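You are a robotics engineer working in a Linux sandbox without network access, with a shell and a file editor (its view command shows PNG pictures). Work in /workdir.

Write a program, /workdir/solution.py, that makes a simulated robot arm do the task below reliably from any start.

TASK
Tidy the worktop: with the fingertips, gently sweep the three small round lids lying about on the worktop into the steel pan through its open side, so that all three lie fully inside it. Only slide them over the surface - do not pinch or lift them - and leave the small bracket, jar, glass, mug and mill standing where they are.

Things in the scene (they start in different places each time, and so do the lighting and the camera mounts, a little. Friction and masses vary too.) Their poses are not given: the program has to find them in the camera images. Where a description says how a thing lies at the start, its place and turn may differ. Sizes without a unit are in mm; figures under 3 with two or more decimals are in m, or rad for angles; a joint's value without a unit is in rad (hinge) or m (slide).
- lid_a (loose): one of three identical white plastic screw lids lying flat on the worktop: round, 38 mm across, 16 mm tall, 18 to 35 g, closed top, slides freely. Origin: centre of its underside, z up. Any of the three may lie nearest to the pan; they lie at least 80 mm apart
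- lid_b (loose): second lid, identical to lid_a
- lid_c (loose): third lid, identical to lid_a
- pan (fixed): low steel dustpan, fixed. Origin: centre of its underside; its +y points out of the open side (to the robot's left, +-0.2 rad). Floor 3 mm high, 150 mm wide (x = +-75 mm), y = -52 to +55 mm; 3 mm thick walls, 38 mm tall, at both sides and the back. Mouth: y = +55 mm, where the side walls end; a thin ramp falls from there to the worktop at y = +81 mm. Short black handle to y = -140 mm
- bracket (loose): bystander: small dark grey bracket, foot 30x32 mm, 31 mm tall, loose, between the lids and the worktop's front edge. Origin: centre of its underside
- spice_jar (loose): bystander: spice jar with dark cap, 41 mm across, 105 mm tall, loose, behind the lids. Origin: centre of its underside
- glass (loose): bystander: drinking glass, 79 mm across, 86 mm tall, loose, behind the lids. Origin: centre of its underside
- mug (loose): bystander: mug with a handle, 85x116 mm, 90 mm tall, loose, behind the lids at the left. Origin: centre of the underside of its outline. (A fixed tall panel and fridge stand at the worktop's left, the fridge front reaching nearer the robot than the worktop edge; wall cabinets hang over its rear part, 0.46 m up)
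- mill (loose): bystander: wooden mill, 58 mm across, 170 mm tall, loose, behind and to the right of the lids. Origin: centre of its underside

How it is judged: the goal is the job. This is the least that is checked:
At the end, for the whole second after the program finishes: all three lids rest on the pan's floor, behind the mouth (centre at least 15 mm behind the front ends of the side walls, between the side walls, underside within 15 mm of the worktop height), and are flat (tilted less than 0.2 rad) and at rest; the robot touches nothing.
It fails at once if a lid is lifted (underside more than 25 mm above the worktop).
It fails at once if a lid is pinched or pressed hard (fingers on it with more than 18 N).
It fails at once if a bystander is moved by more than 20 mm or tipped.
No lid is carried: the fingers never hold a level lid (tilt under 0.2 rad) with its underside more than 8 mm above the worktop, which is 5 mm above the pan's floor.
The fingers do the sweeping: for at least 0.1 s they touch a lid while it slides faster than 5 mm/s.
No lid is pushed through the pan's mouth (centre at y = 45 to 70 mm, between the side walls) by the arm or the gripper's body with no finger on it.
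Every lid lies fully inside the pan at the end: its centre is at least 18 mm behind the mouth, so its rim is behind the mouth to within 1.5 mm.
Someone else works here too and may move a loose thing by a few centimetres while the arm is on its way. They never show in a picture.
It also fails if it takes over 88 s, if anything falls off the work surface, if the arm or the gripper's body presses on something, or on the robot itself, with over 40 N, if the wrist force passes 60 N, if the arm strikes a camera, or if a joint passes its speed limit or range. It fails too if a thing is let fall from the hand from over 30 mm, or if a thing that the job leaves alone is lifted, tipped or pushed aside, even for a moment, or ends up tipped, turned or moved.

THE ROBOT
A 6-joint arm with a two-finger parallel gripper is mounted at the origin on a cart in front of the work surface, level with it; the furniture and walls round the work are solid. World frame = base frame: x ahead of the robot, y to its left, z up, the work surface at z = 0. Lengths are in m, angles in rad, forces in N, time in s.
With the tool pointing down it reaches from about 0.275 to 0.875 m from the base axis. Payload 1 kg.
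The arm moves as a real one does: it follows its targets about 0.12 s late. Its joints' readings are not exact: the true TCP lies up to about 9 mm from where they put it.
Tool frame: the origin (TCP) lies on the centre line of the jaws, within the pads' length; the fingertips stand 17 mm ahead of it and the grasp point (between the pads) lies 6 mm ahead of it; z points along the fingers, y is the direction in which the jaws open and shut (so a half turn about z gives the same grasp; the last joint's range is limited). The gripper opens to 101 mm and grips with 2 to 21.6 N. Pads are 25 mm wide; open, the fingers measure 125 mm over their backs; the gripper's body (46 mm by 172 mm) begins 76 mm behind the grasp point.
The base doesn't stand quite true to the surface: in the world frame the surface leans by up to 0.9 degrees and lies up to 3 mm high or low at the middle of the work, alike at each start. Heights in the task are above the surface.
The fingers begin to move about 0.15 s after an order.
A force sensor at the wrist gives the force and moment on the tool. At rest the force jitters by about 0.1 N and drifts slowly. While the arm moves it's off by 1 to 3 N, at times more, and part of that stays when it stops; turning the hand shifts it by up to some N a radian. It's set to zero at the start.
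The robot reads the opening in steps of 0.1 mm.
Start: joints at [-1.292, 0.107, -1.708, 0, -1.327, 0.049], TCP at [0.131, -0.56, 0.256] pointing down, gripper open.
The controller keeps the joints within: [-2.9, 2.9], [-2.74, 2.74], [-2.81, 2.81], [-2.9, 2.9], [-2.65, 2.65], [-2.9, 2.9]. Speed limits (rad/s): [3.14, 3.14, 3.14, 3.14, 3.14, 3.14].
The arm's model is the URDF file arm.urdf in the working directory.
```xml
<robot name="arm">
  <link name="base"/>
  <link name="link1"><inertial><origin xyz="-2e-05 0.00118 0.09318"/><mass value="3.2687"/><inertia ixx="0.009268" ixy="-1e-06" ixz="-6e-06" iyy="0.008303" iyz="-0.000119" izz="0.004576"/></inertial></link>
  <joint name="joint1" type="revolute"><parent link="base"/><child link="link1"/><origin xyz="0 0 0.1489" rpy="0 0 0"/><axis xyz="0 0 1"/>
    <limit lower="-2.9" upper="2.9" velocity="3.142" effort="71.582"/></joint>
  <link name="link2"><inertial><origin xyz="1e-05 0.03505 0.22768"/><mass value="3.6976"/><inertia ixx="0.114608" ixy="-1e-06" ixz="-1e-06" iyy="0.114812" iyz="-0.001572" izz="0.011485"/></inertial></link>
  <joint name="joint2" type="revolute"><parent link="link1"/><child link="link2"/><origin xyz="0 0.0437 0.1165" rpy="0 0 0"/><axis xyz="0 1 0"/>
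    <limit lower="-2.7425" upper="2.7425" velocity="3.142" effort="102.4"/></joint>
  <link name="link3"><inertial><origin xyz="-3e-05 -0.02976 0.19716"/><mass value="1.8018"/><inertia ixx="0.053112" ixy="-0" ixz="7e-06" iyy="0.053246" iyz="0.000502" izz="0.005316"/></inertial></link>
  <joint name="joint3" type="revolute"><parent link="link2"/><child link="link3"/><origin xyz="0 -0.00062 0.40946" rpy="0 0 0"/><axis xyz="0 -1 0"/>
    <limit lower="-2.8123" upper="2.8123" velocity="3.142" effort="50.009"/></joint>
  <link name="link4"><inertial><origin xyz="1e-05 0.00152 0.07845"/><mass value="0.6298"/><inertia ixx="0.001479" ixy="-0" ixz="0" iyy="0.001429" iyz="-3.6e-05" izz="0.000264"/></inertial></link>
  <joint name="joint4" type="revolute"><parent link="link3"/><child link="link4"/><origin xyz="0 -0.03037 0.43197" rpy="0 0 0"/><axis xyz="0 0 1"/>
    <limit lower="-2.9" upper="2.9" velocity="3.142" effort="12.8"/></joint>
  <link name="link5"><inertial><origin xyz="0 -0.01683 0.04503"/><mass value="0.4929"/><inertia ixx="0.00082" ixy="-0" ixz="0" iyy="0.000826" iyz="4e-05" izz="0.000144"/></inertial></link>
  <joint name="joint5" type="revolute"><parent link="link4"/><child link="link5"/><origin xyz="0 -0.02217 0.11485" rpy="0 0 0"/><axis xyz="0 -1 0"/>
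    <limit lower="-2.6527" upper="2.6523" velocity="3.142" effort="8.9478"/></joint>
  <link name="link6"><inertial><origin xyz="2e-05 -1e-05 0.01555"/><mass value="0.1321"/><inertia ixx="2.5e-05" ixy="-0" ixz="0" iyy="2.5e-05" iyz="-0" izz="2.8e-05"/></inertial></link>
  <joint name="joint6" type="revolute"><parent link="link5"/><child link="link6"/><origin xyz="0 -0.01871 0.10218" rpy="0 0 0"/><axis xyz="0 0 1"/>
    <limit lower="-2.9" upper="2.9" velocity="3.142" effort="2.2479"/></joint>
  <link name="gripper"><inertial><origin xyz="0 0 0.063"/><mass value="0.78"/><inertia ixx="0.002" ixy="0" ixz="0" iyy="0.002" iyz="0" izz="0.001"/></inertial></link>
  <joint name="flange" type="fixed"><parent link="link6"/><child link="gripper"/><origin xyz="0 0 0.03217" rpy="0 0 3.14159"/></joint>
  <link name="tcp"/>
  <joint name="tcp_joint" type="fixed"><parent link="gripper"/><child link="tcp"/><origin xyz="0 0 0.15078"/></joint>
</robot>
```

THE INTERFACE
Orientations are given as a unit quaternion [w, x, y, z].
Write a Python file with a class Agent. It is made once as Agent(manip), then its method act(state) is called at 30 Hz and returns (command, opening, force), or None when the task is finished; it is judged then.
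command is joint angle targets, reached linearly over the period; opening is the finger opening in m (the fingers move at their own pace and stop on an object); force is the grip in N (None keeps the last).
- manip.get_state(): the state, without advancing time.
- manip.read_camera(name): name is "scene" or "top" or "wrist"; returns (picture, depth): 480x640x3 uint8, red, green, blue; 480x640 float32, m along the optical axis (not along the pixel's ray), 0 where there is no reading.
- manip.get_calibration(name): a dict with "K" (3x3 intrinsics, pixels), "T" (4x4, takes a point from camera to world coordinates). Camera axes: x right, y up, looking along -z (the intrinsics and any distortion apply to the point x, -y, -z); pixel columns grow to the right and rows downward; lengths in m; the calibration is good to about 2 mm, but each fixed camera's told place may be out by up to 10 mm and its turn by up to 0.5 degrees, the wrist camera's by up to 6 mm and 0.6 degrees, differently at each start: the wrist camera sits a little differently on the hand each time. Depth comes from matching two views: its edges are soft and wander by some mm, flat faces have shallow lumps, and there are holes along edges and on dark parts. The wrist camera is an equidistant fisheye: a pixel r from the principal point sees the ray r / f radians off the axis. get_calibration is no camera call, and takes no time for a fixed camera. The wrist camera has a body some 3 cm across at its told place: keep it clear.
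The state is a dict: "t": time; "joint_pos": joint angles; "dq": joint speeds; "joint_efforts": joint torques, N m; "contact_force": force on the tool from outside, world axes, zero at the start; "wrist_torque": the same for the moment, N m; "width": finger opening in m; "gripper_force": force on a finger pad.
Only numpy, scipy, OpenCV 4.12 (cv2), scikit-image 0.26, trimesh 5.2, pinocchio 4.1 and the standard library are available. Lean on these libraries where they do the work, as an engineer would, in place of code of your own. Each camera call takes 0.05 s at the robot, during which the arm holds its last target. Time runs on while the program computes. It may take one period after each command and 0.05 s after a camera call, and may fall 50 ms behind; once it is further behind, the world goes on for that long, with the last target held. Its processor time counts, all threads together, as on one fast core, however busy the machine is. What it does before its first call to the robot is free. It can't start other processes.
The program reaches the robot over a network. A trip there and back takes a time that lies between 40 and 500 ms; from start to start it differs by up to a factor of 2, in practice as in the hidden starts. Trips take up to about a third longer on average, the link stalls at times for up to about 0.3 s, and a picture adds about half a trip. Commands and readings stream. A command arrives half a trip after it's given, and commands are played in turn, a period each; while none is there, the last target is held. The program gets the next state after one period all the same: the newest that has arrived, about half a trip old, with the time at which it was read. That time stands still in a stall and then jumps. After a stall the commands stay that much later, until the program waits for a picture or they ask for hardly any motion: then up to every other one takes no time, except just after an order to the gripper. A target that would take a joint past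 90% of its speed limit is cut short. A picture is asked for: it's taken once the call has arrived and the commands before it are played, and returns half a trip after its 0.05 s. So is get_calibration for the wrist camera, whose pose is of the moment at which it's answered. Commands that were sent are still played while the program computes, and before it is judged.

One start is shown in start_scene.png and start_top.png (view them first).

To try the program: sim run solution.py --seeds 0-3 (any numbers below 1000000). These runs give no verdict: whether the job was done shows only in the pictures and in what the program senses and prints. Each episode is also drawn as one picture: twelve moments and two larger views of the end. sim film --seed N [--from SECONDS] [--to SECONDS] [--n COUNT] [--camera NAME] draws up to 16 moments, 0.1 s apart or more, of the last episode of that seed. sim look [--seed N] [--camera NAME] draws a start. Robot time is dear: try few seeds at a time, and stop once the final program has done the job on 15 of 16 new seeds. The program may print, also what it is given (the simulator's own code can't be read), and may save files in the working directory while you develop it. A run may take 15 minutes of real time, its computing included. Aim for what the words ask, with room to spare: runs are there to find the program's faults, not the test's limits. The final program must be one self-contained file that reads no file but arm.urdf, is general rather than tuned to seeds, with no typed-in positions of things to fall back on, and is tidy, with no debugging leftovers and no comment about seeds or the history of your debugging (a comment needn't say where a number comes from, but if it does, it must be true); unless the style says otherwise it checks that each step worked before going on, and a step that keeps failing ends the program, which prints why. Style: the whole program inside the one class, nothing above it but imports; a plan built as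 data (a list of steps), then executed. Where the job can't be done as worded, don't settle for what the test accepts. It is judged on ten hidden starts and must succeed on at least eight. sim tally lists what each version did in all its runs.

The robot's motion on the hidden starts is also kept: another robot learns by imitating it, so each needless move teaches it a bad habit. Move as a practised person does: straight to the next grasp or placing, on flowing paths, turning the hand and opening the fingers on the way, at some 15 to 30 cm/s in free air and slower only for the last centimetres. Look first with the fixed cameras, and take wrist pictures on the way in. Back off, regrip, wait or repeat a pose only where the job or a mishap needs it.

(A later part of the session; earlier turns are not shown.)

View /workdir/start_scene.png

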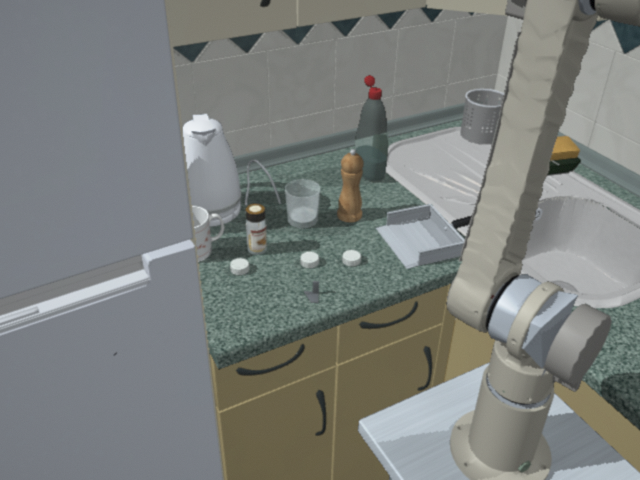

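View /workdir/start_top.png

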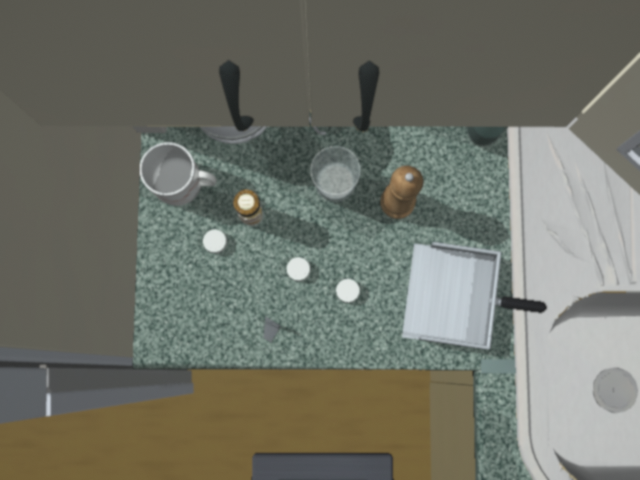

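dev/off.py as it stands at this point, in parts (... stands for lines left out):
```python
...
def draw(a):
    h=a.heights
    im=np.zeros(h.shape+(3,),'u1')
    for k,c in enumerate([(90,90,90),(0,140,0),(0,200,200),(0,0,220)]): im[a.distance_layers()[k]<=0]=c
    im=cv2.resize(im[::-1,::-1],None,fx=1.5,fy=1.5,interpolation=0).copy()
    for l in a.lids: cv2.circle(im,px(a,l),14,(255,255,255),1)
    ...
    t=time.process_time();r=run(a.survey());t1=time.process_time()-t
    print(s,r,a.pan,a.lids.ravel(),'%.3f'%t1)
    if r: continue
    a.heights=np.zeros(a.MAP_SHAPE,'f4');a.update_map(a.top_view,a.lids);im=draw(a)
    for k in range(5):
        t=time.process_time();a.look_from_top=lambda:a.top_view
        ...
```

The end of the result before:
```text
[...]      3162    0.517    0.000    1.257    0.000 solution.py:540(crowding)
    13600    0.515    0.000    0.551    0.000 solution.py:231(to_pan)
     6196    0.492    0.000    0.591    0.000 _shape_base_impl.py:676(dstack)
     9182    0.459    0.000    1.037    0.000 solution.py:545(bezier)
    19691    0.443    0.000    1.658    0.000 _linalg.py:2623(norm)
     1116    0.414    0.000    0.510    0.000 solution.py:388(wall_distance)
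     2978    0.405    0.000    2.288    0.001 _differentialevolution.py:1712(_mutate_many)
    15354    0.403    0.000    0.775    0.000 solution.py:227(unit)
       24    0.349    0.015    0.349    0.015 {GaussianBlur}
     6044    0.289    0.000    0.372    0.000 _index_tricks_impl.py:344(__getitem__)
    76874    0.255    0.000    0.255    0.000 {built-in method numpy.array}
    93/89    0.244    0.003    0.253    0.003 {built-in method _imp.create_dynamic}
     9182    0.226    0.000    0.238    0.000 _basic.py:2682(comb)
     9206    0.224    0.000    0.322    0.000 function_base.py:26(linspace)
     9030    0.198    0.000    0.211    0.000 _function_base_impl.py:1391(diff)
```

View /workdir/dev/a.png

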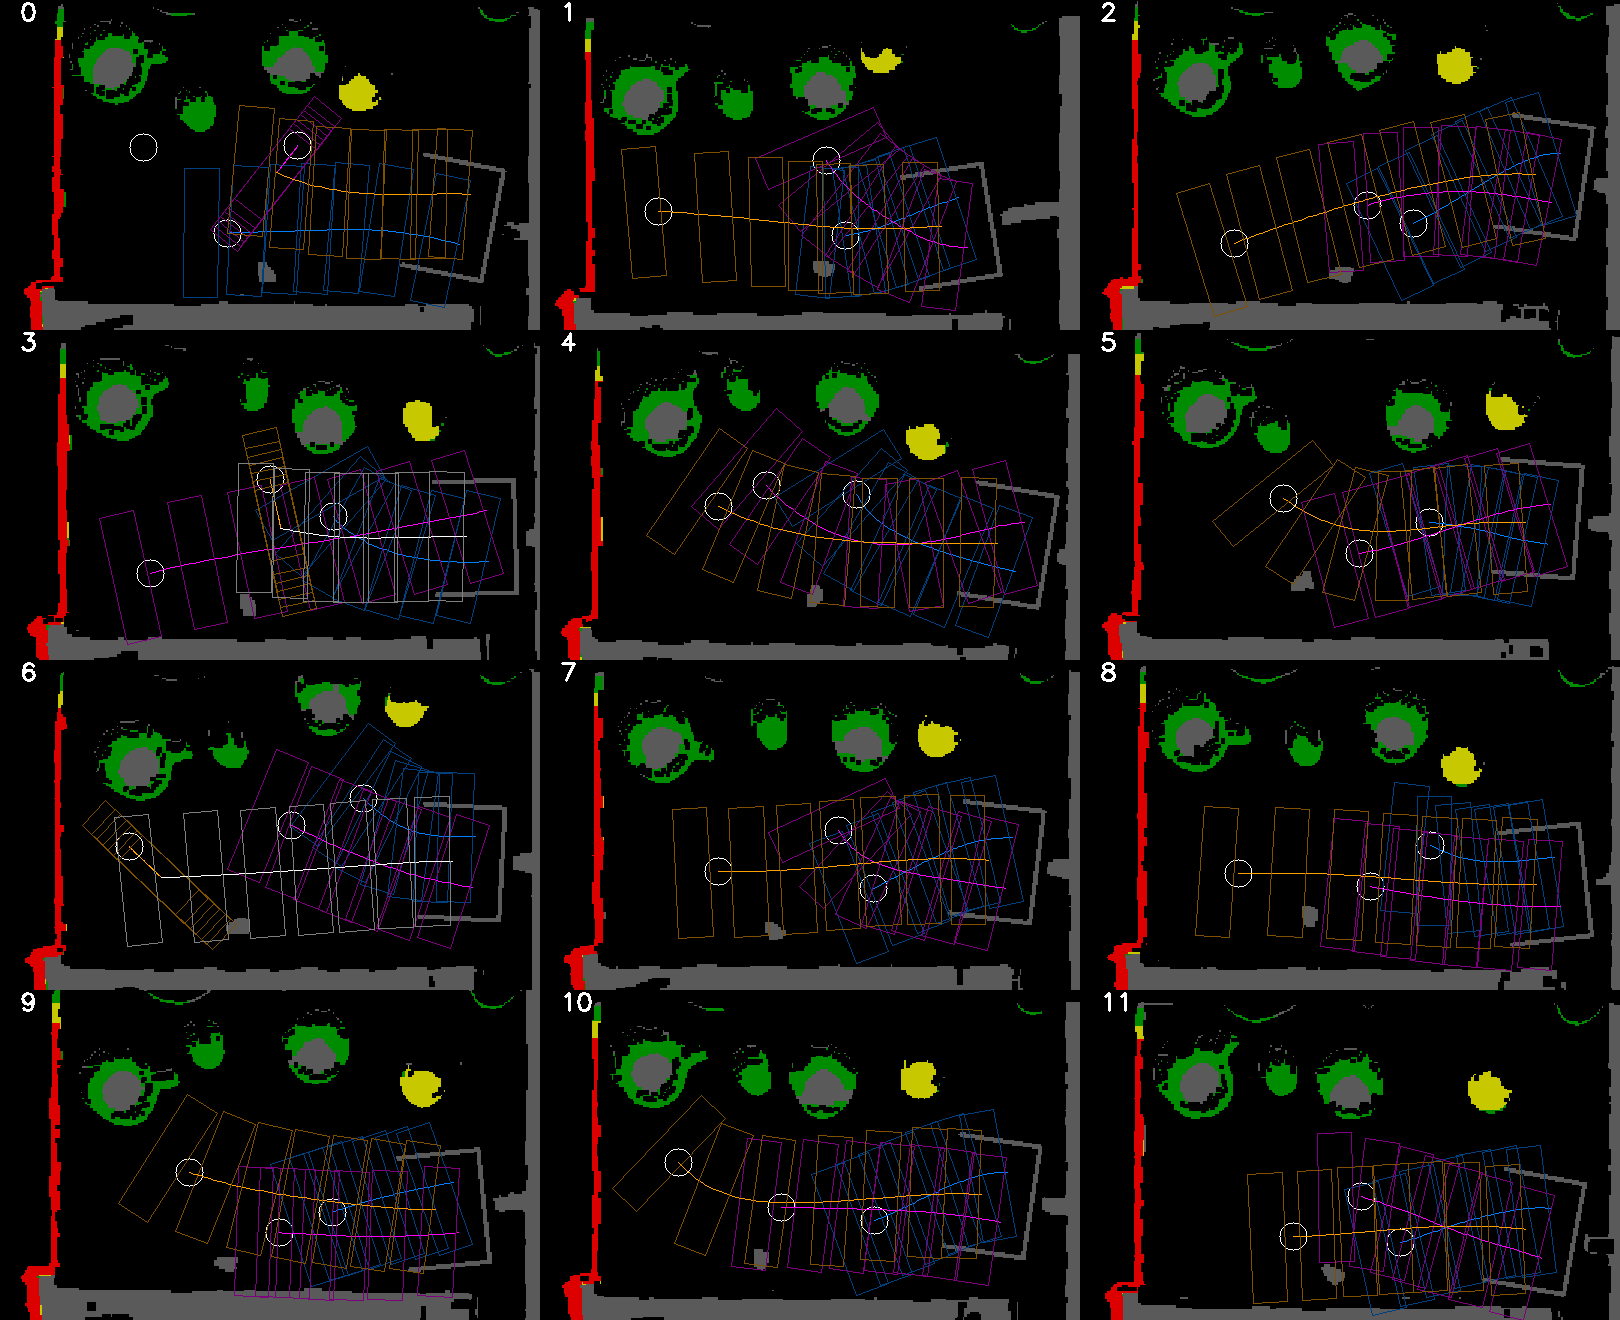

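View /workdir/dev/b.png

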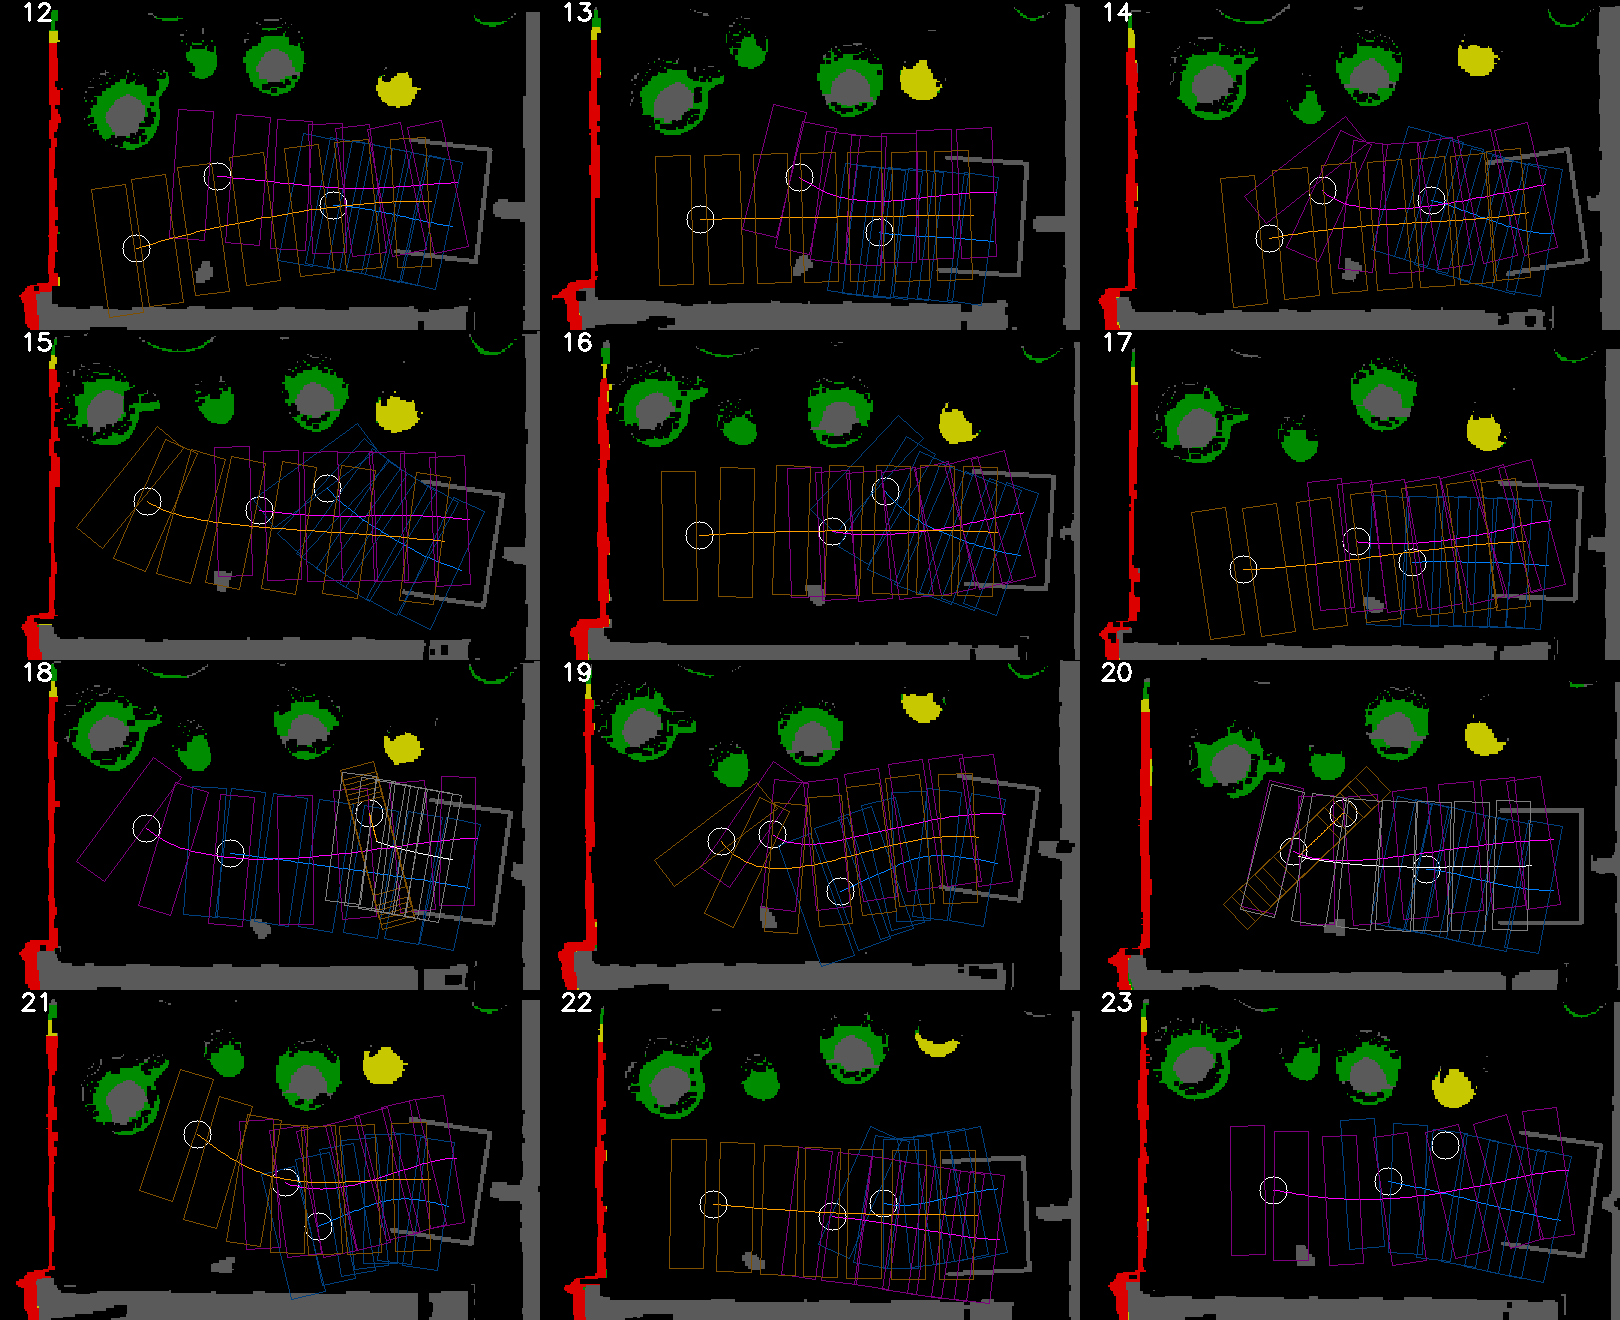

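```bash
cd /workdir; python3 - <<'E'
s=open('solution.py').read()
def rep(a,b):
    global s
    assert s.count(a)==1,a
    s=s.replace(a,b)
def between(a,b,new):
    global s
    i=s.index(a);j=s.index(b,i);s=s[:i]+new+s[j:]
rep('NOTCH_GAP, STRADDLE_GAP, GRIP_FORCE = 0.024, 0.096, 5.0','NOTCH_GAP, SHUT_GAP, GRIP_FORCE = 0.024, 0.002, 5.0')
between('    LAYER_FROM, LAYER_OVER','    COMFORT','''    LAYER_FROM = (0.0, 0.048, 0.096, 0.122, 0.20)         # everything, cups, jar, mill, panel
    LAYER_OVER = (0.042, 0.099, 0.114, 0.185)
    LEAST_GAP = (0.003, 0.007, 0.007, 0.007, 0.008)       # clearance needed from each layer
''')
rep('''        self.rng = np.random.default_rng(0)
''','''        self.rng = np.random.default_rng(0)

        # Kinds of stroke: shape, jaw opening and the bounds of the shape's parameters.
        crab = (-0.42, 0.42)
        self.kinds = {
            "sweep": (self.sweep_shape, self.NOTCH_GAP,
                      [(-3.2, -0.3), (-0.5, 0.5), (0.08, 0.5), (0.1, 0.5), (-0.4, 0.4), (-0.034, 0.034),
                       (-0.016, 0.016), crab, crab, crab, (0, 0.28), (0, 0.12)]),
            "pull": (self.pull_shape, self.NOTCH_GAP, [(-3.5, -2.0), (0.03, 0.1), (0, 0.45), crab]),
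            "drag": (self.drag_shape, self.SHUT_GAP, [(-4.0, -2.3), (0.03, 0.09), (0.1, 0.5)])}
        self.discs = {gap: self.hand_discs(gap) for gap in (self.NOTCH_GAP, self.SHUT_GAP)}
''')
rep('''        for kind in ("sweep", "drag"):
            for lid in waiting:
                stroke = self.plan_stroke(kind, lid)
                if stroke["slack"] >= 0:
                    self.stroke = stroke
                    return None
''','''        for wanted in (0.003, 0):
            for lid in waiting:
                for kind in self.kinds:
                    stroke = self.plan_stroke(kind, lid)
                    if stroke["slack"] >= wanted:
                        self.stroke = stroke
                        return None
''')
rep('if self.stroke["kind"] == "drag":\n            self.plan','if self.stroke["kind"] != "sweep":\n            self.plan')
between('    def hand_slack','    @staticmethod\n    def bezier','''    def hand_discs(self, gap):
        """Level discs (forward, right, up, radius) that outline fingers, body, camera and wrist."""
        finger = gap / 2 + self.FINGER_THICK / 2
        fingers = [(f, r, 0, 0.006) for f in (-0.008, 0.008) for r in (-finger, finger)]
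        edges = [(f, r, 0.085, 0.007) for f in (-0.018, 0.018)
                 for r in (-0.081, -0.063, -0.045, -0.025, 0.04, 0.081)]
        top = [(0, r, 0.15, 0.027) for r in (-0.066, -0.03, 0.066)]
        rest = [(0, 0, 0.078, 0.026), (0, -finger - 0.015, 0.078, 0.018), (0.076, -0.018, 0.13, 0.027),
                (0.04, -0.01, 0.13, 0.025), (0, 0, self.WRIST_UP, self.WRIST_RADIUS)]
        return np.array(fingers + edges + top + rest, np.float32)

    def hand_slack(self, poses, gap):
        """Spare clearances, shaped (disc, candidate, pose), and the places of the fingers' discs."""
        discs, flat = self.discs[gap], poses.reshape(-1, 6).astype(np.float32)
        axes = self.hand_axes(flat)
        x, y, z = (discs[:, :3] @ axes[:, k] + flat[:, k] for k in range(3))
        aside = self.WRIST_LEFT / np.hypot(flat[:, 0], flat[:, 1])
        x[-1] -= aside * flat[:, 1]
        y[-1] += aside * flat[:, 0]
        layer = sum((z > over).view(np.uint8) for over in self.LAYER_OVER)
        slack = self.spare(layer, x, y) - discs[:, 3:]
        shape = (-1, *poses.shape[:2])
        return slack.reshape(shape), np.stack([x[:4].reshape(shape), y[:4].reshape(shape)], -1)

    def crowding(self, slack):
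        """Cost of coming close to things, from spare clearances shaped (disc, candidate, pose)."""
        want = np.maximum(1 - slack / self.COMFORT, 0) ** 2
        along = want.max(0) + 0.15 * want.sum(0)
        return 0.6 * along.max(1) + 1.5 * along.mean(1) + 400 * np.maximum(-slack.min(0).min(1), 0)

''')
between('    def distance_layers','    def hand_discs','''    def spare(self, layer, x, y):
        """Distance of points from a layer of the map, less the clearance needed from it."""
        if self.distances is None:
            bulk = np.where(self.heights > 0, cv2.dilate(self.heights, np.ones((9, 9))), 0)
            solids = [(bulk > low).astype(np.uint8) for low in self.LAYER_FROM]
            layers = self.CELL * np.array([cv2.distanceTransform(1 - solid, cv2.DIST_L2, 5)
                                           - cv2.distanceTransform(solid, cv2.DIST_L2, 3) for solid in solids])
            layers[0] = np.minimum(layers[0], self.wall_distance(self.pan_cells) - 0.003)
            self.distances = np.minimum(layers, 1) - np.float32(self.LEAST_GAP)[:, None, None]
        rows, cols = self.MAP_SHAPE
        row, col = self.cell_of(x, y)
        return self.distances.take((np.int32(rows) * layer + row) * cols + col)

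''')
between('    def cell_of','    def on_map','''    def cell_of(self, x, y):
        return tuple(np.clip((value - corner) / self.CELL + 0.5, 0, size - 1).astype(np.int32)
                     for value, corner, size in zip((x, y), self.MAP_CORNER, self.MAP_SHAPE))

''')
rep('np.array([0.29, -0.42])','(0.29, -0.42)')
rep('self.cell_of(self.wall_points(view))','self.cell_of(*self.wall_points(view).T)')
rep('self.cell_of(xy[taken])','self.cell_of(*xy[taken].T)')
rep('self.cell_of(xy[empty])','self.cell_of(*xy[empty].T)')
rep('self.cell_of(lids)','self.cell_of(*lids.T)')
rep('local = self.to_pan(self.cells)\n','local = self.pan_cells\n')
rep('''        self.heights = np.zeros(self.MAP_SHAPE, np.float32)
''','''        self.heights = np.zeros(self.MAP_SHAPE, np.float32)
        self.pan_cells = self.to_pan(self.cells).astype(np.float32)
''')
rep('''        self.planes = {} ''','''        self.pan_cells = None             # the map's cells in the pan's frame
        self.planes = {} ''')
between('        """Forward, right and up of the hand','    def tool_frame','''        """Forward, right and up of the hand as rows; several poses run along a last axis."""
        (cy, cp, cr), (sy, sp, sr) = np.cos(poses.T[3:]), np.sin(poses.T[3:])
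        rows = [(cp, -sp * sr, -sp * cr), (0, cr, -sr), (sp, cp * sr, cp * cr)]
        return np.array([(f * cy + r * sy, f * sy - r * cy, u) for f, r, u in rows])

''')
between('        reach = self.FINGER_FRONT + np.sqrt','\n        steps =','''        poses = self.notch_poses(track, self.SWEEP_HEIGHT + rise, yaw, pitch, roll)
''')
rep('''        height = self.SWEEP_HEIGHT + rise + self.FINGER_FRONT * pitch + self.NOTCH_GAP / 2 * roll
''','')
rep('''    def sweep_shape(''','''    def notch_poses(self, track, height, yaw, pitch, roll):
        """Hand poses that hold a lid in the notch along its track."""
        reach = self.FINGER_FRONT + np.sqrt(self.LID_RADIUS ** 2 - self.NOTCH_GAP ** 2 / 4) + 0.008 * pitch
        height = height + self.FINGER_FRONT * np.sin(pitch) + self.NOTCH_GAP / 2 * np.sin(roll)
        return np.dstack([track - reach[..., None] * self.unit(yaw), height, yaw, pitch, roll])

    def sweep_shape(''')
rep('"""Lid tracks, hand poses and costs of sweeps that end in the pan."""','"""Lid tracks, hand poses, directions of the run-up and costs of sweeps into the pan."""')
between('    def drag_shape','        # The last joint turns','''    def freeing_track(self, heading, length, start, count):
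        """Straight tracks out into the open: lid places, fingertip heights and costs."""
        share = np.linspace(0, 1, count)
        track = start + (length[:, None] * share)[..., None] * self.unit(heading)[:, None]
        height = self.SWEEP_HEIGHT - 0.001 + 0.002 * share    # rising, a leaning finger cannot wedge the lid
        cramped = np.maximum(0.11 - self.spare(1, *track[:, -1].T), 0)
        near_pan = np.maximum(self.PAN_TOE + 0.03 - self.to_pan(track[:, -1])[:, 1], 0)
        return track, height, 6 * length + 60 * (cramped + near_pan)

    def pull_shape(self, params, start, count):
        """The same for short pulls with the notch, the hand leaning away from what is behind."""
        heading, length, pitch, crab = params
        track, height, cost = self.freeing_track(heading, length, start, count)
        yaw, pitch, roll = (np.tile(angle[:, None], count) for angle in (heading + crab, pitch, 0 * pitch))
        poses = self.notch_poses(track, height, yaw, pitch, roll)
        return track, poses, self.unit(heading + crab), cost + 2 * pitch[:, 0] + 3 * crab ** 2

    def drag_shape(self, params, start, count):
        """The same for short sideways drags with the back of the shut fingers."""
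        heading, length, roll = params
        track, height, cost = self.freeing_track(heading, length, start, count)
        yaw, pitch, roll = (np.tile(angle[:, None], count) for angle in (heading + np.pi / 2, 0 * roll, roll))
        back = self.SHUT_GAP / 2 + self.FINGER_THICK
        reach = self.LID_RADIUS + back * np.cos(roll) + (self.LID_HEIGHT - height) * np.tan(roll)
        poses = np.dstack([track - reach[..., None] * self.unit(heading)[:, None],
                           height + back * np.sin(roll), yaw, pitch, roll])
        return track, poses, self.unit(heading), cost + 2 * roll[:, 0]

    def rate_strokes(self, kind, lid, params, count):
        """Costs, least spare clearances, lid tracks and hand poses of candidate strokes."""
        shape, gap, _ = self.kinds[kind]
        track, poses, onset, cost = shape(params, self.lids[lid], count)
        poses, track = (np.concatenate([a[:, :1], a], 1) for a in (poses, track))
        poses[:, 0, :2] -= self.RUN_UP * onset

        slack, fingers = self.hand_slack(poses, gap)
        lid_slack = self.spare(0, track[..., 0], track[..., 1]) - self.LID_RADIUS
        lid_slack += np.maximum(0.004 - lid_slack[:, :1], 0)
''')
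between('        slack = np.dstack([slack, lid_slack','        def describe','''        slack = np.concatenate([slack, [lid_slack, 0.004 + 0.2 * (self.WRIST_TURN - twist)]], dtype=np.float32)
        cost += self.crowding(slack)
        least = slack.min(0).min(1)

        # Other lids may be brushed, but the fingers must not come down on one.
        for x, y in np.delete(self.lids, lid, 0).astype(np.float32):
            from_fingers = np.hypot(fingers[..., 0] - x, fingers[..., 1] - y).min(0) - self.LID_RADIUS - 0.006
            from_lid = np.hypot(track[..., 0] - x, track[..., 1] - y) - 2 * self.LID_RADIUS
            cost += 2 * np.maximum(1 - np.minimum(from_fingers, from_lid).min(1) / 0.006, 0) ** 2
            least = np.minimum(least, from_fingers[:, 0])
        return cost, least, track, poses

    def plan_stroke(self, kind, lid, earlier=None):
        """The best stroke of a kind for a lid; an earlier one is kept if it is still as good."""
        _, gap, bounds = self.kinds[kind]

''')
rep('cost, least, track, poses, gap = self.rate','cost, least, track, poses = self.rate')
rep('(60, len(bounds))','(5 * len(bounds), len(bounds))')
rep('''            dragged = self.gap == self.STRADDLE_GAP
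            back = -self.unit(self.pose[3] - np.pi / 2 * dragged)
            path[1:, :2] += np.outer((0.006, 0.008 if dragged else 0.022), back)
''','''            back = -self.unit(self.pose[3] - np.pi / 2 * (self.gap == self.SHUT_GAP))
            path[1:, :2] += np.outer((0.007, 0.02), back)
''')
between('        walls = np.zeros(self.MAP_SHAPE','        return np.array(max(matches)','''        walls = np.zeros(self.MAP_SHAPE, np.float32)
        walls[self.cell_of(*self.wall_points(view).T)] = 1
        walls, cells = cv2.blur(walls, (3, 3))[::3, ::3], self.cells[::3, ::3]
        patch = 3 * self.CELL * np.moveaxis(np.mgrid[-17:18, -17:18], 0, -1)
        matches = []
        for turn in np.linspace(-0.2, 0.2, 5):
            distance = self.wall_distance(self.to_pan(patch, (0, 0, turn)))
            outline = (distance < 0.007) - 0.5 * ((distance > 0.012) & (distance < 0.024))
            _, score, _, (col, row) = cv2.minMaxLoc(cv2.filter2D(walls, -1, outline.astype(np.float32)))
            matches.append((score, *cells[row, col], turn))
''')
open('solution.py','w').write(s)
s=open('dev/off.py').read()
s=s.replace("a.heights=np.zeros(a.MAP_SHAPE,'f4');","a.heights=np.zeros(a.MAP_SHAPE,'f4');a.pan_cells=a.to_pan(a.cells).astype('f4');")
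s=s.replace("(0,140,0),(0,200,200),(0,0,220)]): im[a.distance_layers()[k]<=0]=c","(0,140,0),(200,100,0),(0,200,200),(0,0,220)]): im[a.spare(k,a.cells[...,0],a.cells[...,1])<=-a.LEAST_GAP[k]]=c")
open('dev/off.py','w').write(s)
E
export OMP_NUM_THREADS=1 OPENBLAS_NUM_THREADS=1; python3 dev/off.py | cut -c1-130
```

View /workdir/dev/a.png

```text
0 None [ 0.492 -0.213 -0.203] [ 0.587 -0.006  0.47   0.089  0.584  0.2  ] 0.249
    sweep 0 slack 5.6 cost 1.23 t 0.14 [-2.35  -0.081  0.481  0.271 -0.027 -0.034 -0.016  0.415  0.131 -0.082  0.01   0.116]
    sweep 1 slack 12.6 cost 0.79 t 0.13 [-1.459  0.071  0.369  0.195 -0.015  0.034 -0.015  0.062 -0.296  0.251  0.001  0.001]
    drag 2 slack 11.4 cost 1.17 t 0.25 [-3.01   0.082  0.307]
    sweep 2 slack 14.0 cost 2.83 t 0.16 [-1.668  0.096  0.349  0.275 -0.014 -0.     0.012  0.099 -0.148  0.064  0.08   0.001]
1 None [ 0.482 -0.157  0.171] [ 0.5    0.234  0.467 -0.016  0.568  0.01 ] 0.332
    sweep 1 slack 11.0 cost -0.04 t 0.22 [-1.55   0.052  0.215  0.359  0.024  0.034 -0.016 -0.143 -0.319  0.066  0.     0.   ]
    sweep 2 slack 3.0 cost 1.52 t 0.13 [-2.206 -0.169  0.283  0.16   0.048 -0.033 -0.016 -0.02   0.287 -0.262  0.27   0.113]
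    sweep 0 slack 12.0 cost 3.08 t 0.11 [-1.621 -0.04   0.303  0.164  0.022  0.001  0.013  0.075  0.215 -0.118  0.19   0.028]
2 None [ 0.546 -0.228 -0.163] [ 0.457  0.186  0.508  0.009  0.483 -0.053] 0.180
    sweep 2 slack 5.8 cost 0.15 t 0.13 [-1.128 -0.053  0.446  0.391  0.014 -0.03  -0.016 -0.061 -0.177  0.162  0.006  0.   ]
    sweep 1 slack 12.0 cost 0.43 t 0.13 [-1.25   0.117  0.373  0.172 -0.019  0.034 -0.016 -0.082 -0.193  0.219  0.006  0.001]
    sweep 0 slack 15.8 cost 3.00 t 0.12 [-1.389  0.108  0.311  0.188 -0.027  0.002  0.015  0.026 -0.269  0.291  0.061  0.003]
3 None [ 0.506 -0.243  0.031] [ 0.457  0.191  0.533 -0.053  0.582  0.031] 0.131
    sweep 1 slack 12.0 cost 0.47 t 0.14 [-2.532  0.008  0.23   0.261 -0.017 -0.034 -0.015 -0.121  0.112 -0.226  0.001  0.002]
    sweep 2 slack 10.4 cost 1.22 t 0.13 [-1.969  0.023  0.47   0.367 -0.033  0.033 -0.016  0.391 -0.038 -0.081  0.006  0.12 ]
    sweep 0 slack 15.0 cost 3.06 t 0.12 [-1.403 -0.012  0.168  0.173 -0.015 -0.     0.013 -0.075 -0.118  0.045  0.111  0.001]
4 None [ 0.496 -0.233 -0.179] [ 0.546  0.153  0.574  0.089  0.563 -0.031] 0.145
    sweep 2 slack 11.7 cost 0.81 t 0.14 [-2.398 -0.031  0.298  0.238  0.045 -0.034 -0.016  0.417 -0.    -0.065  0.009  0.111]
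    sweep 1 slack 10.0 cost 1.48 t 0.18 [-2.315  0.217  0.136  0.141  0.262  0.034 -0.016  0.072 -0.119  0.129  0.016  0.003]
    sweep 0 slack 15.2 cost 3.06 t 0.12 [-1.656  0.111  0.184  0.347 -0.011 -0.     0.012 -0.05   0.103 -0.074  0.016  0.11 ]
5 None [ 0.53  -0.219 -0.085] [ 0.483  0.018  0.557  0.12   0.525 -0.075] 0.208
    sweep 2 slack 12.0 cost 0.26 t 0.16 [-1.489  0.119  0.299  0.212 -0.011  0.028 -0.015  0.149 -0.193  0.216  0.     0.09 ]
    sweep 0 slack 11.2 cost 0.35 t 0.13 [-1.51  -0.009  0.285  0.324 -0.021 -0.033 -0.016  0.007 -0.155  0.056  0.003  0.   ]
    sweep 1 slack 8.4 cost 3.43 t 0.14 [-2.47   0.113  0.135  0.349  0.131 -0.003  0.016 -0.025 -0.264  0.027  0.275  0.001]
6 None [ 0.513 -0.225 -0.055] [ 0.56   0.002  0.532  0.219  0.597 -0.093] 0.215
    sweep 2 slack 11.1 cost 0.17 t 0.13 [-2.287  0.048  0.261  0.356  0.062  0.034 -0.016  0.094  0.07  -0.056  0.072  0.038]
    sweep 0 slack 11.8 cost 0.34 t 0.13 [-1.988 -0.088  0.372  0.226 -0.006 -0.034 -0.016  0.061  0.064 -0.146  0.006  0.002]
    drag 1 slack 10.0 cost 0.95 t 0.22 [-2.545  0.061  0.236]
    sweep 1 slack 14.2 cost 2.83 t 0.12 [-1.459  0.062  0.284  0.206 -0.005  0.     0.013 -0.025 -0.035  0.087  0.067  0.002]
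7 None [ 0.513 -0.218 -0.125] [ 0.477 -0.053  0.555 -0.006  0.499  0.153] 0.183
    sweep 0 slack 10.9 cost -0.09 t 0.13 [-1.53  -0.026  0.216  0.275 -0.031 -0.034 -0.016 -0.081 -0.189  0.05   0.001  0.   ]
    sweep 1 slack 10.0 cost 1.07 t 0.13 [-2.251  0.15   0.263  0.135 -0.041  0.034 -0.016 -0.148 -0.126 -0.027  0.13   0.07 ]
    sweep 2 slack 26.8 cost 2.49 t 0.09 [-1.587  0.051  0.245  0.186 -0.012 -0.     0.012  0.042 -0.16   0.1    0.004  0.001]
8 None [ 0.484 -0.229  0.118] [ 0.497  0.18   0.479  0.005  0.534 -0.076] 0.204
    sweep 2 slack 10.0 cost 0.43 t 0.13 [-1.933  0.064  0.346  0.421 -0.025  0.034 -0.016  0.397  0.23  -0.045  0.     0.096]
    sweep 1 slack 12.2 cost 0.31 t 0.13 [-1.709 -0.036  0.281  0.218  0.01  -0.033 -0.016  0.042  0.13  -0.177  0.     0.003]
    sweep 0 slack 15.0 cost 2.84 t 0.12 [-1.565 -0.032  0.311  0.102  0.012  0.001  0.013 -0.053  0.084 -0.108  0.072  0.001]
9 None [ 0.49  -0.201  0.103] [ 0.538  0.138  0.457  0.019  0.485 -0.052] 0.189
    sweep 2 slack 8.6 cost -0.22 t 0.13 [-1.405  0.052  0.277  0.199 -0.005  0.034 -0.016  0.125 -0.127  0.168  0.001  0.   ]
    sweep 1 slack 11.3 cost 0.21 t 0.13 [-1.632 -0.09   0.217  0.295  0.003 -0.034 -0.016  0.078 -0.014 -0.006  0.001  0.   ]
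    sweep 0 slack 15.6 cost 2.49 t 0.15 [-1.923 -0.034  0.252  0.499 -0.077 -0.     0.013 -0.242  0.204 -0.235  0.001  0.   ]
10 None [ 0.507 -0.212 -0.155] [ 0.552  0.207  0.491  0.069  0.474 -0.055] 0.289
    sweep 2 slack 11.6 cost -0.00 t 0.13 [-1.181  0.086  0.293  0.244  0.007  0.034 -0.016  0.007 -0.335  0.348  0.002  0.001]
    sweep 1 slack 11.6 cost 0.56 t 0.13 [-1.547  0.011  0.257  0.263 -0.01  -0.032 -0.016 -0.115  0.029  0.004  0.001  0.   ]
    sweep 0 slack 14.4 cost 3.49 t 0.09 [-1.977  0.092  0.225  0.207  0.059  0.001  0.013  0.087 -0.272 -0.037  0.175  0.078]
11 None [ 0.46  -0.215 -0.189] [ 0.444 -0.036  0.452  0.106  0.505  0.016] 0.187
    sweep 0 slack 12.0 cost 0.04 t 0.22 [-1.388  0.12   0.241  0.214 -0.013  0.034 -0.016  0.025 -0.308  0.221  0.001  0.   ]
    sweep 2 slack 10.4 cost 0.46 t 0.23 [-1.789 -0.082  0.278  0.375 -0.004 -0.034 -0.016  0.154  0.056 -0.068  0.001  0.005]
    sweep 1 slack 17.0 cost 2.20 t 0.23 [-1.452  0.03   0.394  0.251  0.011  0.     0.012 -0.065 -0.086  0.145  0.002  0.   ]
12 None [ 0.515 -0.2   -0.129] [ 0.546  0.101  0.45   0.209  0.508 -0.053] 0.139
    sweep 2 slack 12.6 cost -0.26 t 0.12 [-1.609  0.033  0.108  0.482 -0.034 -0.034 -0.016 -0.149  0.172 -0.104  0.     0.   ]
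    sweep 0 slack 11.6 cost 0.97 t 0.13 [-1.751  0.14   0.293  0.21   0.047  0.024 -0.016  0.115 -0.032  0.133  0.007  0.   ]
    sweep 1 slack 15.0 cost 3.21 t 0.10 [-1.256  0.036  0.327  0.31   0.005 -0.005  0.016 -0.042 -0.129  0.144  0.119  0.   ]
13 None [ 0.494 -0.199 -0.074] [ 0.471 -0.061  0.489  0.178  0.545  0.045] 0.123
    sweep 0 slack 11.6 cost -0.32 t 0.12 [-1.685 -0.013  0.268  0.341  0.003 -0.034 -0.016  0.026 -0.069 -0.019  0.002  0.   ]
    sweep 2 slack 10.0 cost 0.56 t 0.12 [-2.14   0.03   0.313  0.186 -0.017  0.034 -0.016  0.373 -0.296  0.057  0.003  0.001]
    sweep 1 slack 15.0 cost 2.53 t 0.11 [-1.508  0.004  0.181  0.298  0.002 -0.     0.012 -0.058 -0.053  0.052  0.01   0.   ]
14 None [ 0.501 -0.22   0.173] [ 0.514 -0.077  0.463  0.139  0.527  0.069] 0.122
    sweep 0 slack 12.2 cost -0.16 t 0.12 [-1.862 -0.133  0.238  0.183  0.019 -0.034 -0.016  0.055  0.218 -0.208  0.004  0.   ]
    sweep 2 slack 6.0 cost 1.15 t 0.14 [-1.659 -0.001  0.496  0.339  0.001  0.034 -0.016  0.411 -0.042 -0.049  0.003  0.043]
    sweep 1 slack 15.0 cost 2.43 t 0.12 [-1.36  -0.051  0.165  0.314 -0.017  0.     0.012 -0.106  0.094 -0.041  0.005  0.001]
15 None [ 0.497 -0.214 -0.173] [ 0.552  0.195  0.541  0.045  0.57  -0.045] 0.136
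    sweep 2 slack 11.1 cost 0.65 t 0.13 [-1.817 -0.133  0.186  0.398 -0.036 -0.032 -0.016 -0.195  0.417 -0.058  0.009  0.112]
    sweep 1 slack 12.3 cost 0.47 t 0.13 [-1.618  0.103  0.346  0.26  -0.001  0.033 -0.016  0.013 -0.005  0.023  0.004  0.   ]
    sweep 0 slack 18.8 cost 3.23 t 0.10 [-1.794 -0.029  0.421  0.134 -0.023 -0.     0.014  0.027 -0.185  0.048  0.091  0.08 ]
16 None [ 0.515 -0.235 -0.065] [ 0.566 -0.07   0.507  0.178  0.513  0.002] 0.125
    sweep 0 slack 11.6 cost 0.18 t 0.13 [-2.522 -0.088  0.327  0.305 -0.041 -0.034 -0.016  0.171 -0.054 -0.209  0.002  0.002]
    sweep 2 slack 11.6 cost 0.61 t 0.12 [-1.605  0.123  0.367  0.125  0.038  0.026 -0.016  0.15  -0.113  0.239  0.003  0.002]
    sweep 1 slack 17.0 cost 2.98 t 0.10 [-1.643 -0.007  0.183  0.291  0.014 -0.004  0.016  0.105 -0.166  0.102  0.092  0.   ]
17 None [ 0.501 -0.219 -0.056] [ 0.499  0.022  0.472 -0.053  0.462  0.174] 0.128
    sweep 1 slack 8.9 cost -0.12 t 0.14 [-1.433 -0.045  0.27   0.337  0.007 -0.034 -0.016 -0.155  0.097  0.021  0.004  0.   ]
    sweep 0 slack 10.8 cost 0.60 t 0.18 [-1.621  0.172  0.18   0.234  0.047  0.03  -0.016  0.183 -0.101  0.238  0.007  0.001]
    sweep 2 slack 16.6 cost 2.70 t 0.18 [-1.451  0.051  0.328  0.18  -0.008 -0.002  0.015 -0.016 -0.074  0.081  0.017  0.001]
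18 None [ 0.513 -0.225 -0.158] [ 0.523  0.083  0.556  0.196  0.577 -0.101] 0.161
    pull 2 slack 13.6 cost 0.89 t 0.28 [-2.904  0.047  0.29  -0.002]
    sweep 2 slack 12.6 cost -0.41 t 0.19 [-2.023 -0.03   0.345  0.154  0.022 -0.034 -0.015  0.071  0.164 -0.183  0.022  0.   ]
    sweep 0 slack 11.2 cost 0.91 t 0.19 [-1.642  0.178  0.31   0.237 -0.007  0.029 -0.016  0.116 -0.126  0.096  0.001  0.001]
    sweep 1 slack 12.0 cost 3.45 t 0.14 [-2.107  0.026  0.192  0.245  0.041 -0.002  0.016  0.351 -0.36   0.052  0.084  0.082]
19 None [ 0.545 -0.208 -0.166] [ 0.473 -0.01   0.539  0.149  0.548  0.082] 0.268
    sweep 0 slack 11.2 cost 0.29 t 0.17 [-1.101 -0.062  0.288  0.186 -0.107 -0.034 -0.016 -0.175 -0.091  0.023  0.002  0.   ]
    sweep 2 slack 6.1 cost 1.28 t 0.15 [-2.212  0.071  0.247  0.141 -0.077  0.031 -0.016  0.036 -0.395  0.186  0.039  0.023]
    sweep 1 slack 3.2 cost 4.00 t 0.14 [-2.652  0.123  0.222  0.322  0.057 -0.002  0.015  0.15  -0.416  0.087  0.279  0.002]
20 None [ 0.508 -0.224 -0.004] [ 0.577  0.04   0.503 -0.07   0.525  0.107] 0.203
    sweep 1 slack 12.4 cost -0.20 t 0.14 [-1.814 -0.038  0.212  0.121  0.02  -0.034 -0.016  0.058  0.033 -0.116  0.001  0.001]
    drag 0 slack 9.2 cost 3.49 t 0.23 [-4.     0.04   0.164]
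    sweep 0 slack 8.8 cost 1.68 t 0.14 [-2.375  0.014  0.294  0.295 -0.027  0.034 -0.016 -0.234 -0.192  0.015  0.272  0.005]
    sweep 2 slack 13.6 cost 2.66 t 0.12 [-1.718  0.019  0.118  0.395  0.002  0.     0.012  0.131  0.053 -0.063  0.076  0.071]
21 None [ 0.527 -0.197 -0.171] [ 0.466 -0.033  0.524  0.011  0.589  0.128] 0.188
    sweep 0 slack 11.8 cost 0.03 t 0.12 [-1.137 -0.035  0.471  0.356 -0.023 -0.034 -0.016 -0.15  -0.028  0.026  0.003  0.   ]
    sweep 1 slack 11.2 cost 0.37 t 0.13 [-1.827  0.126  0.298  0.117 -0.013  0.033 -0.016  0.413 -0.318  0.192  0.001  0.003]
    sweep 2 slack 3.6 cost 3.64 t 0.11 [-1.946  0.077  0.257  0.278  0.062 -0.     0.012  0.406 -0.088 -0.053  0.158  0.117]
22 None [ 0.482 -0.204  0.05 ] [ 0.495  0.159  0.479  0.001  0.497 -0.067] 0.318
    sweep 2 slack 5.9 cost -0.19 t 0.21 [-2.017 -0.075  0.277  0.351 -0.02  -0.034 -0.015  0.024  0.088 -0.246  0.003  0.   ]
    sweep 1 slack 11.2 cost 0.11 t 0.23 [-1.361  0.099  0.242  0.29  -0.004  0.034 -0.016 -0.016  0.037  0.034  0.001  0.   ]
    sweep 0 slack 16.6 cost 2.45 t 0.18 [-1.518 -0.049  0.29   0.166  0.007  0.     0.013 -0.102  0.131 -0.033  0.004  0.   ]
23 None [ 0.51  -0.239 -0.159] [ 0.515  0.133  0.526 -0.019  0.574 -0.096] 0.304
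    sweep 1 slack 10.4 cost 0.33 t 0.53 [-1.824 -0.025  0.365  0.25  -0.002 -0.033 -0.016  0.243  0.007  0.031  0.004  0.002]
    sweep 0 slack 12.0 cost 1.37 t 0.56 [-1.717  0.13   0.234  0.113  0.064  0.031 -0.015  0.137 -0.076  0.071  0.001  0.008]
    pull 2 slack 1.8 cost 2.05 t 0.67 [-2.709  0.069  0.428  0.092]
    sweep 2 slack 16.0 cost 0.97 t 0.21 [-1.645 -0.014  0.186  0.319  0.006 -0.001  0.014  0.074 -0.235  0.183  0.014  0.   ]
```

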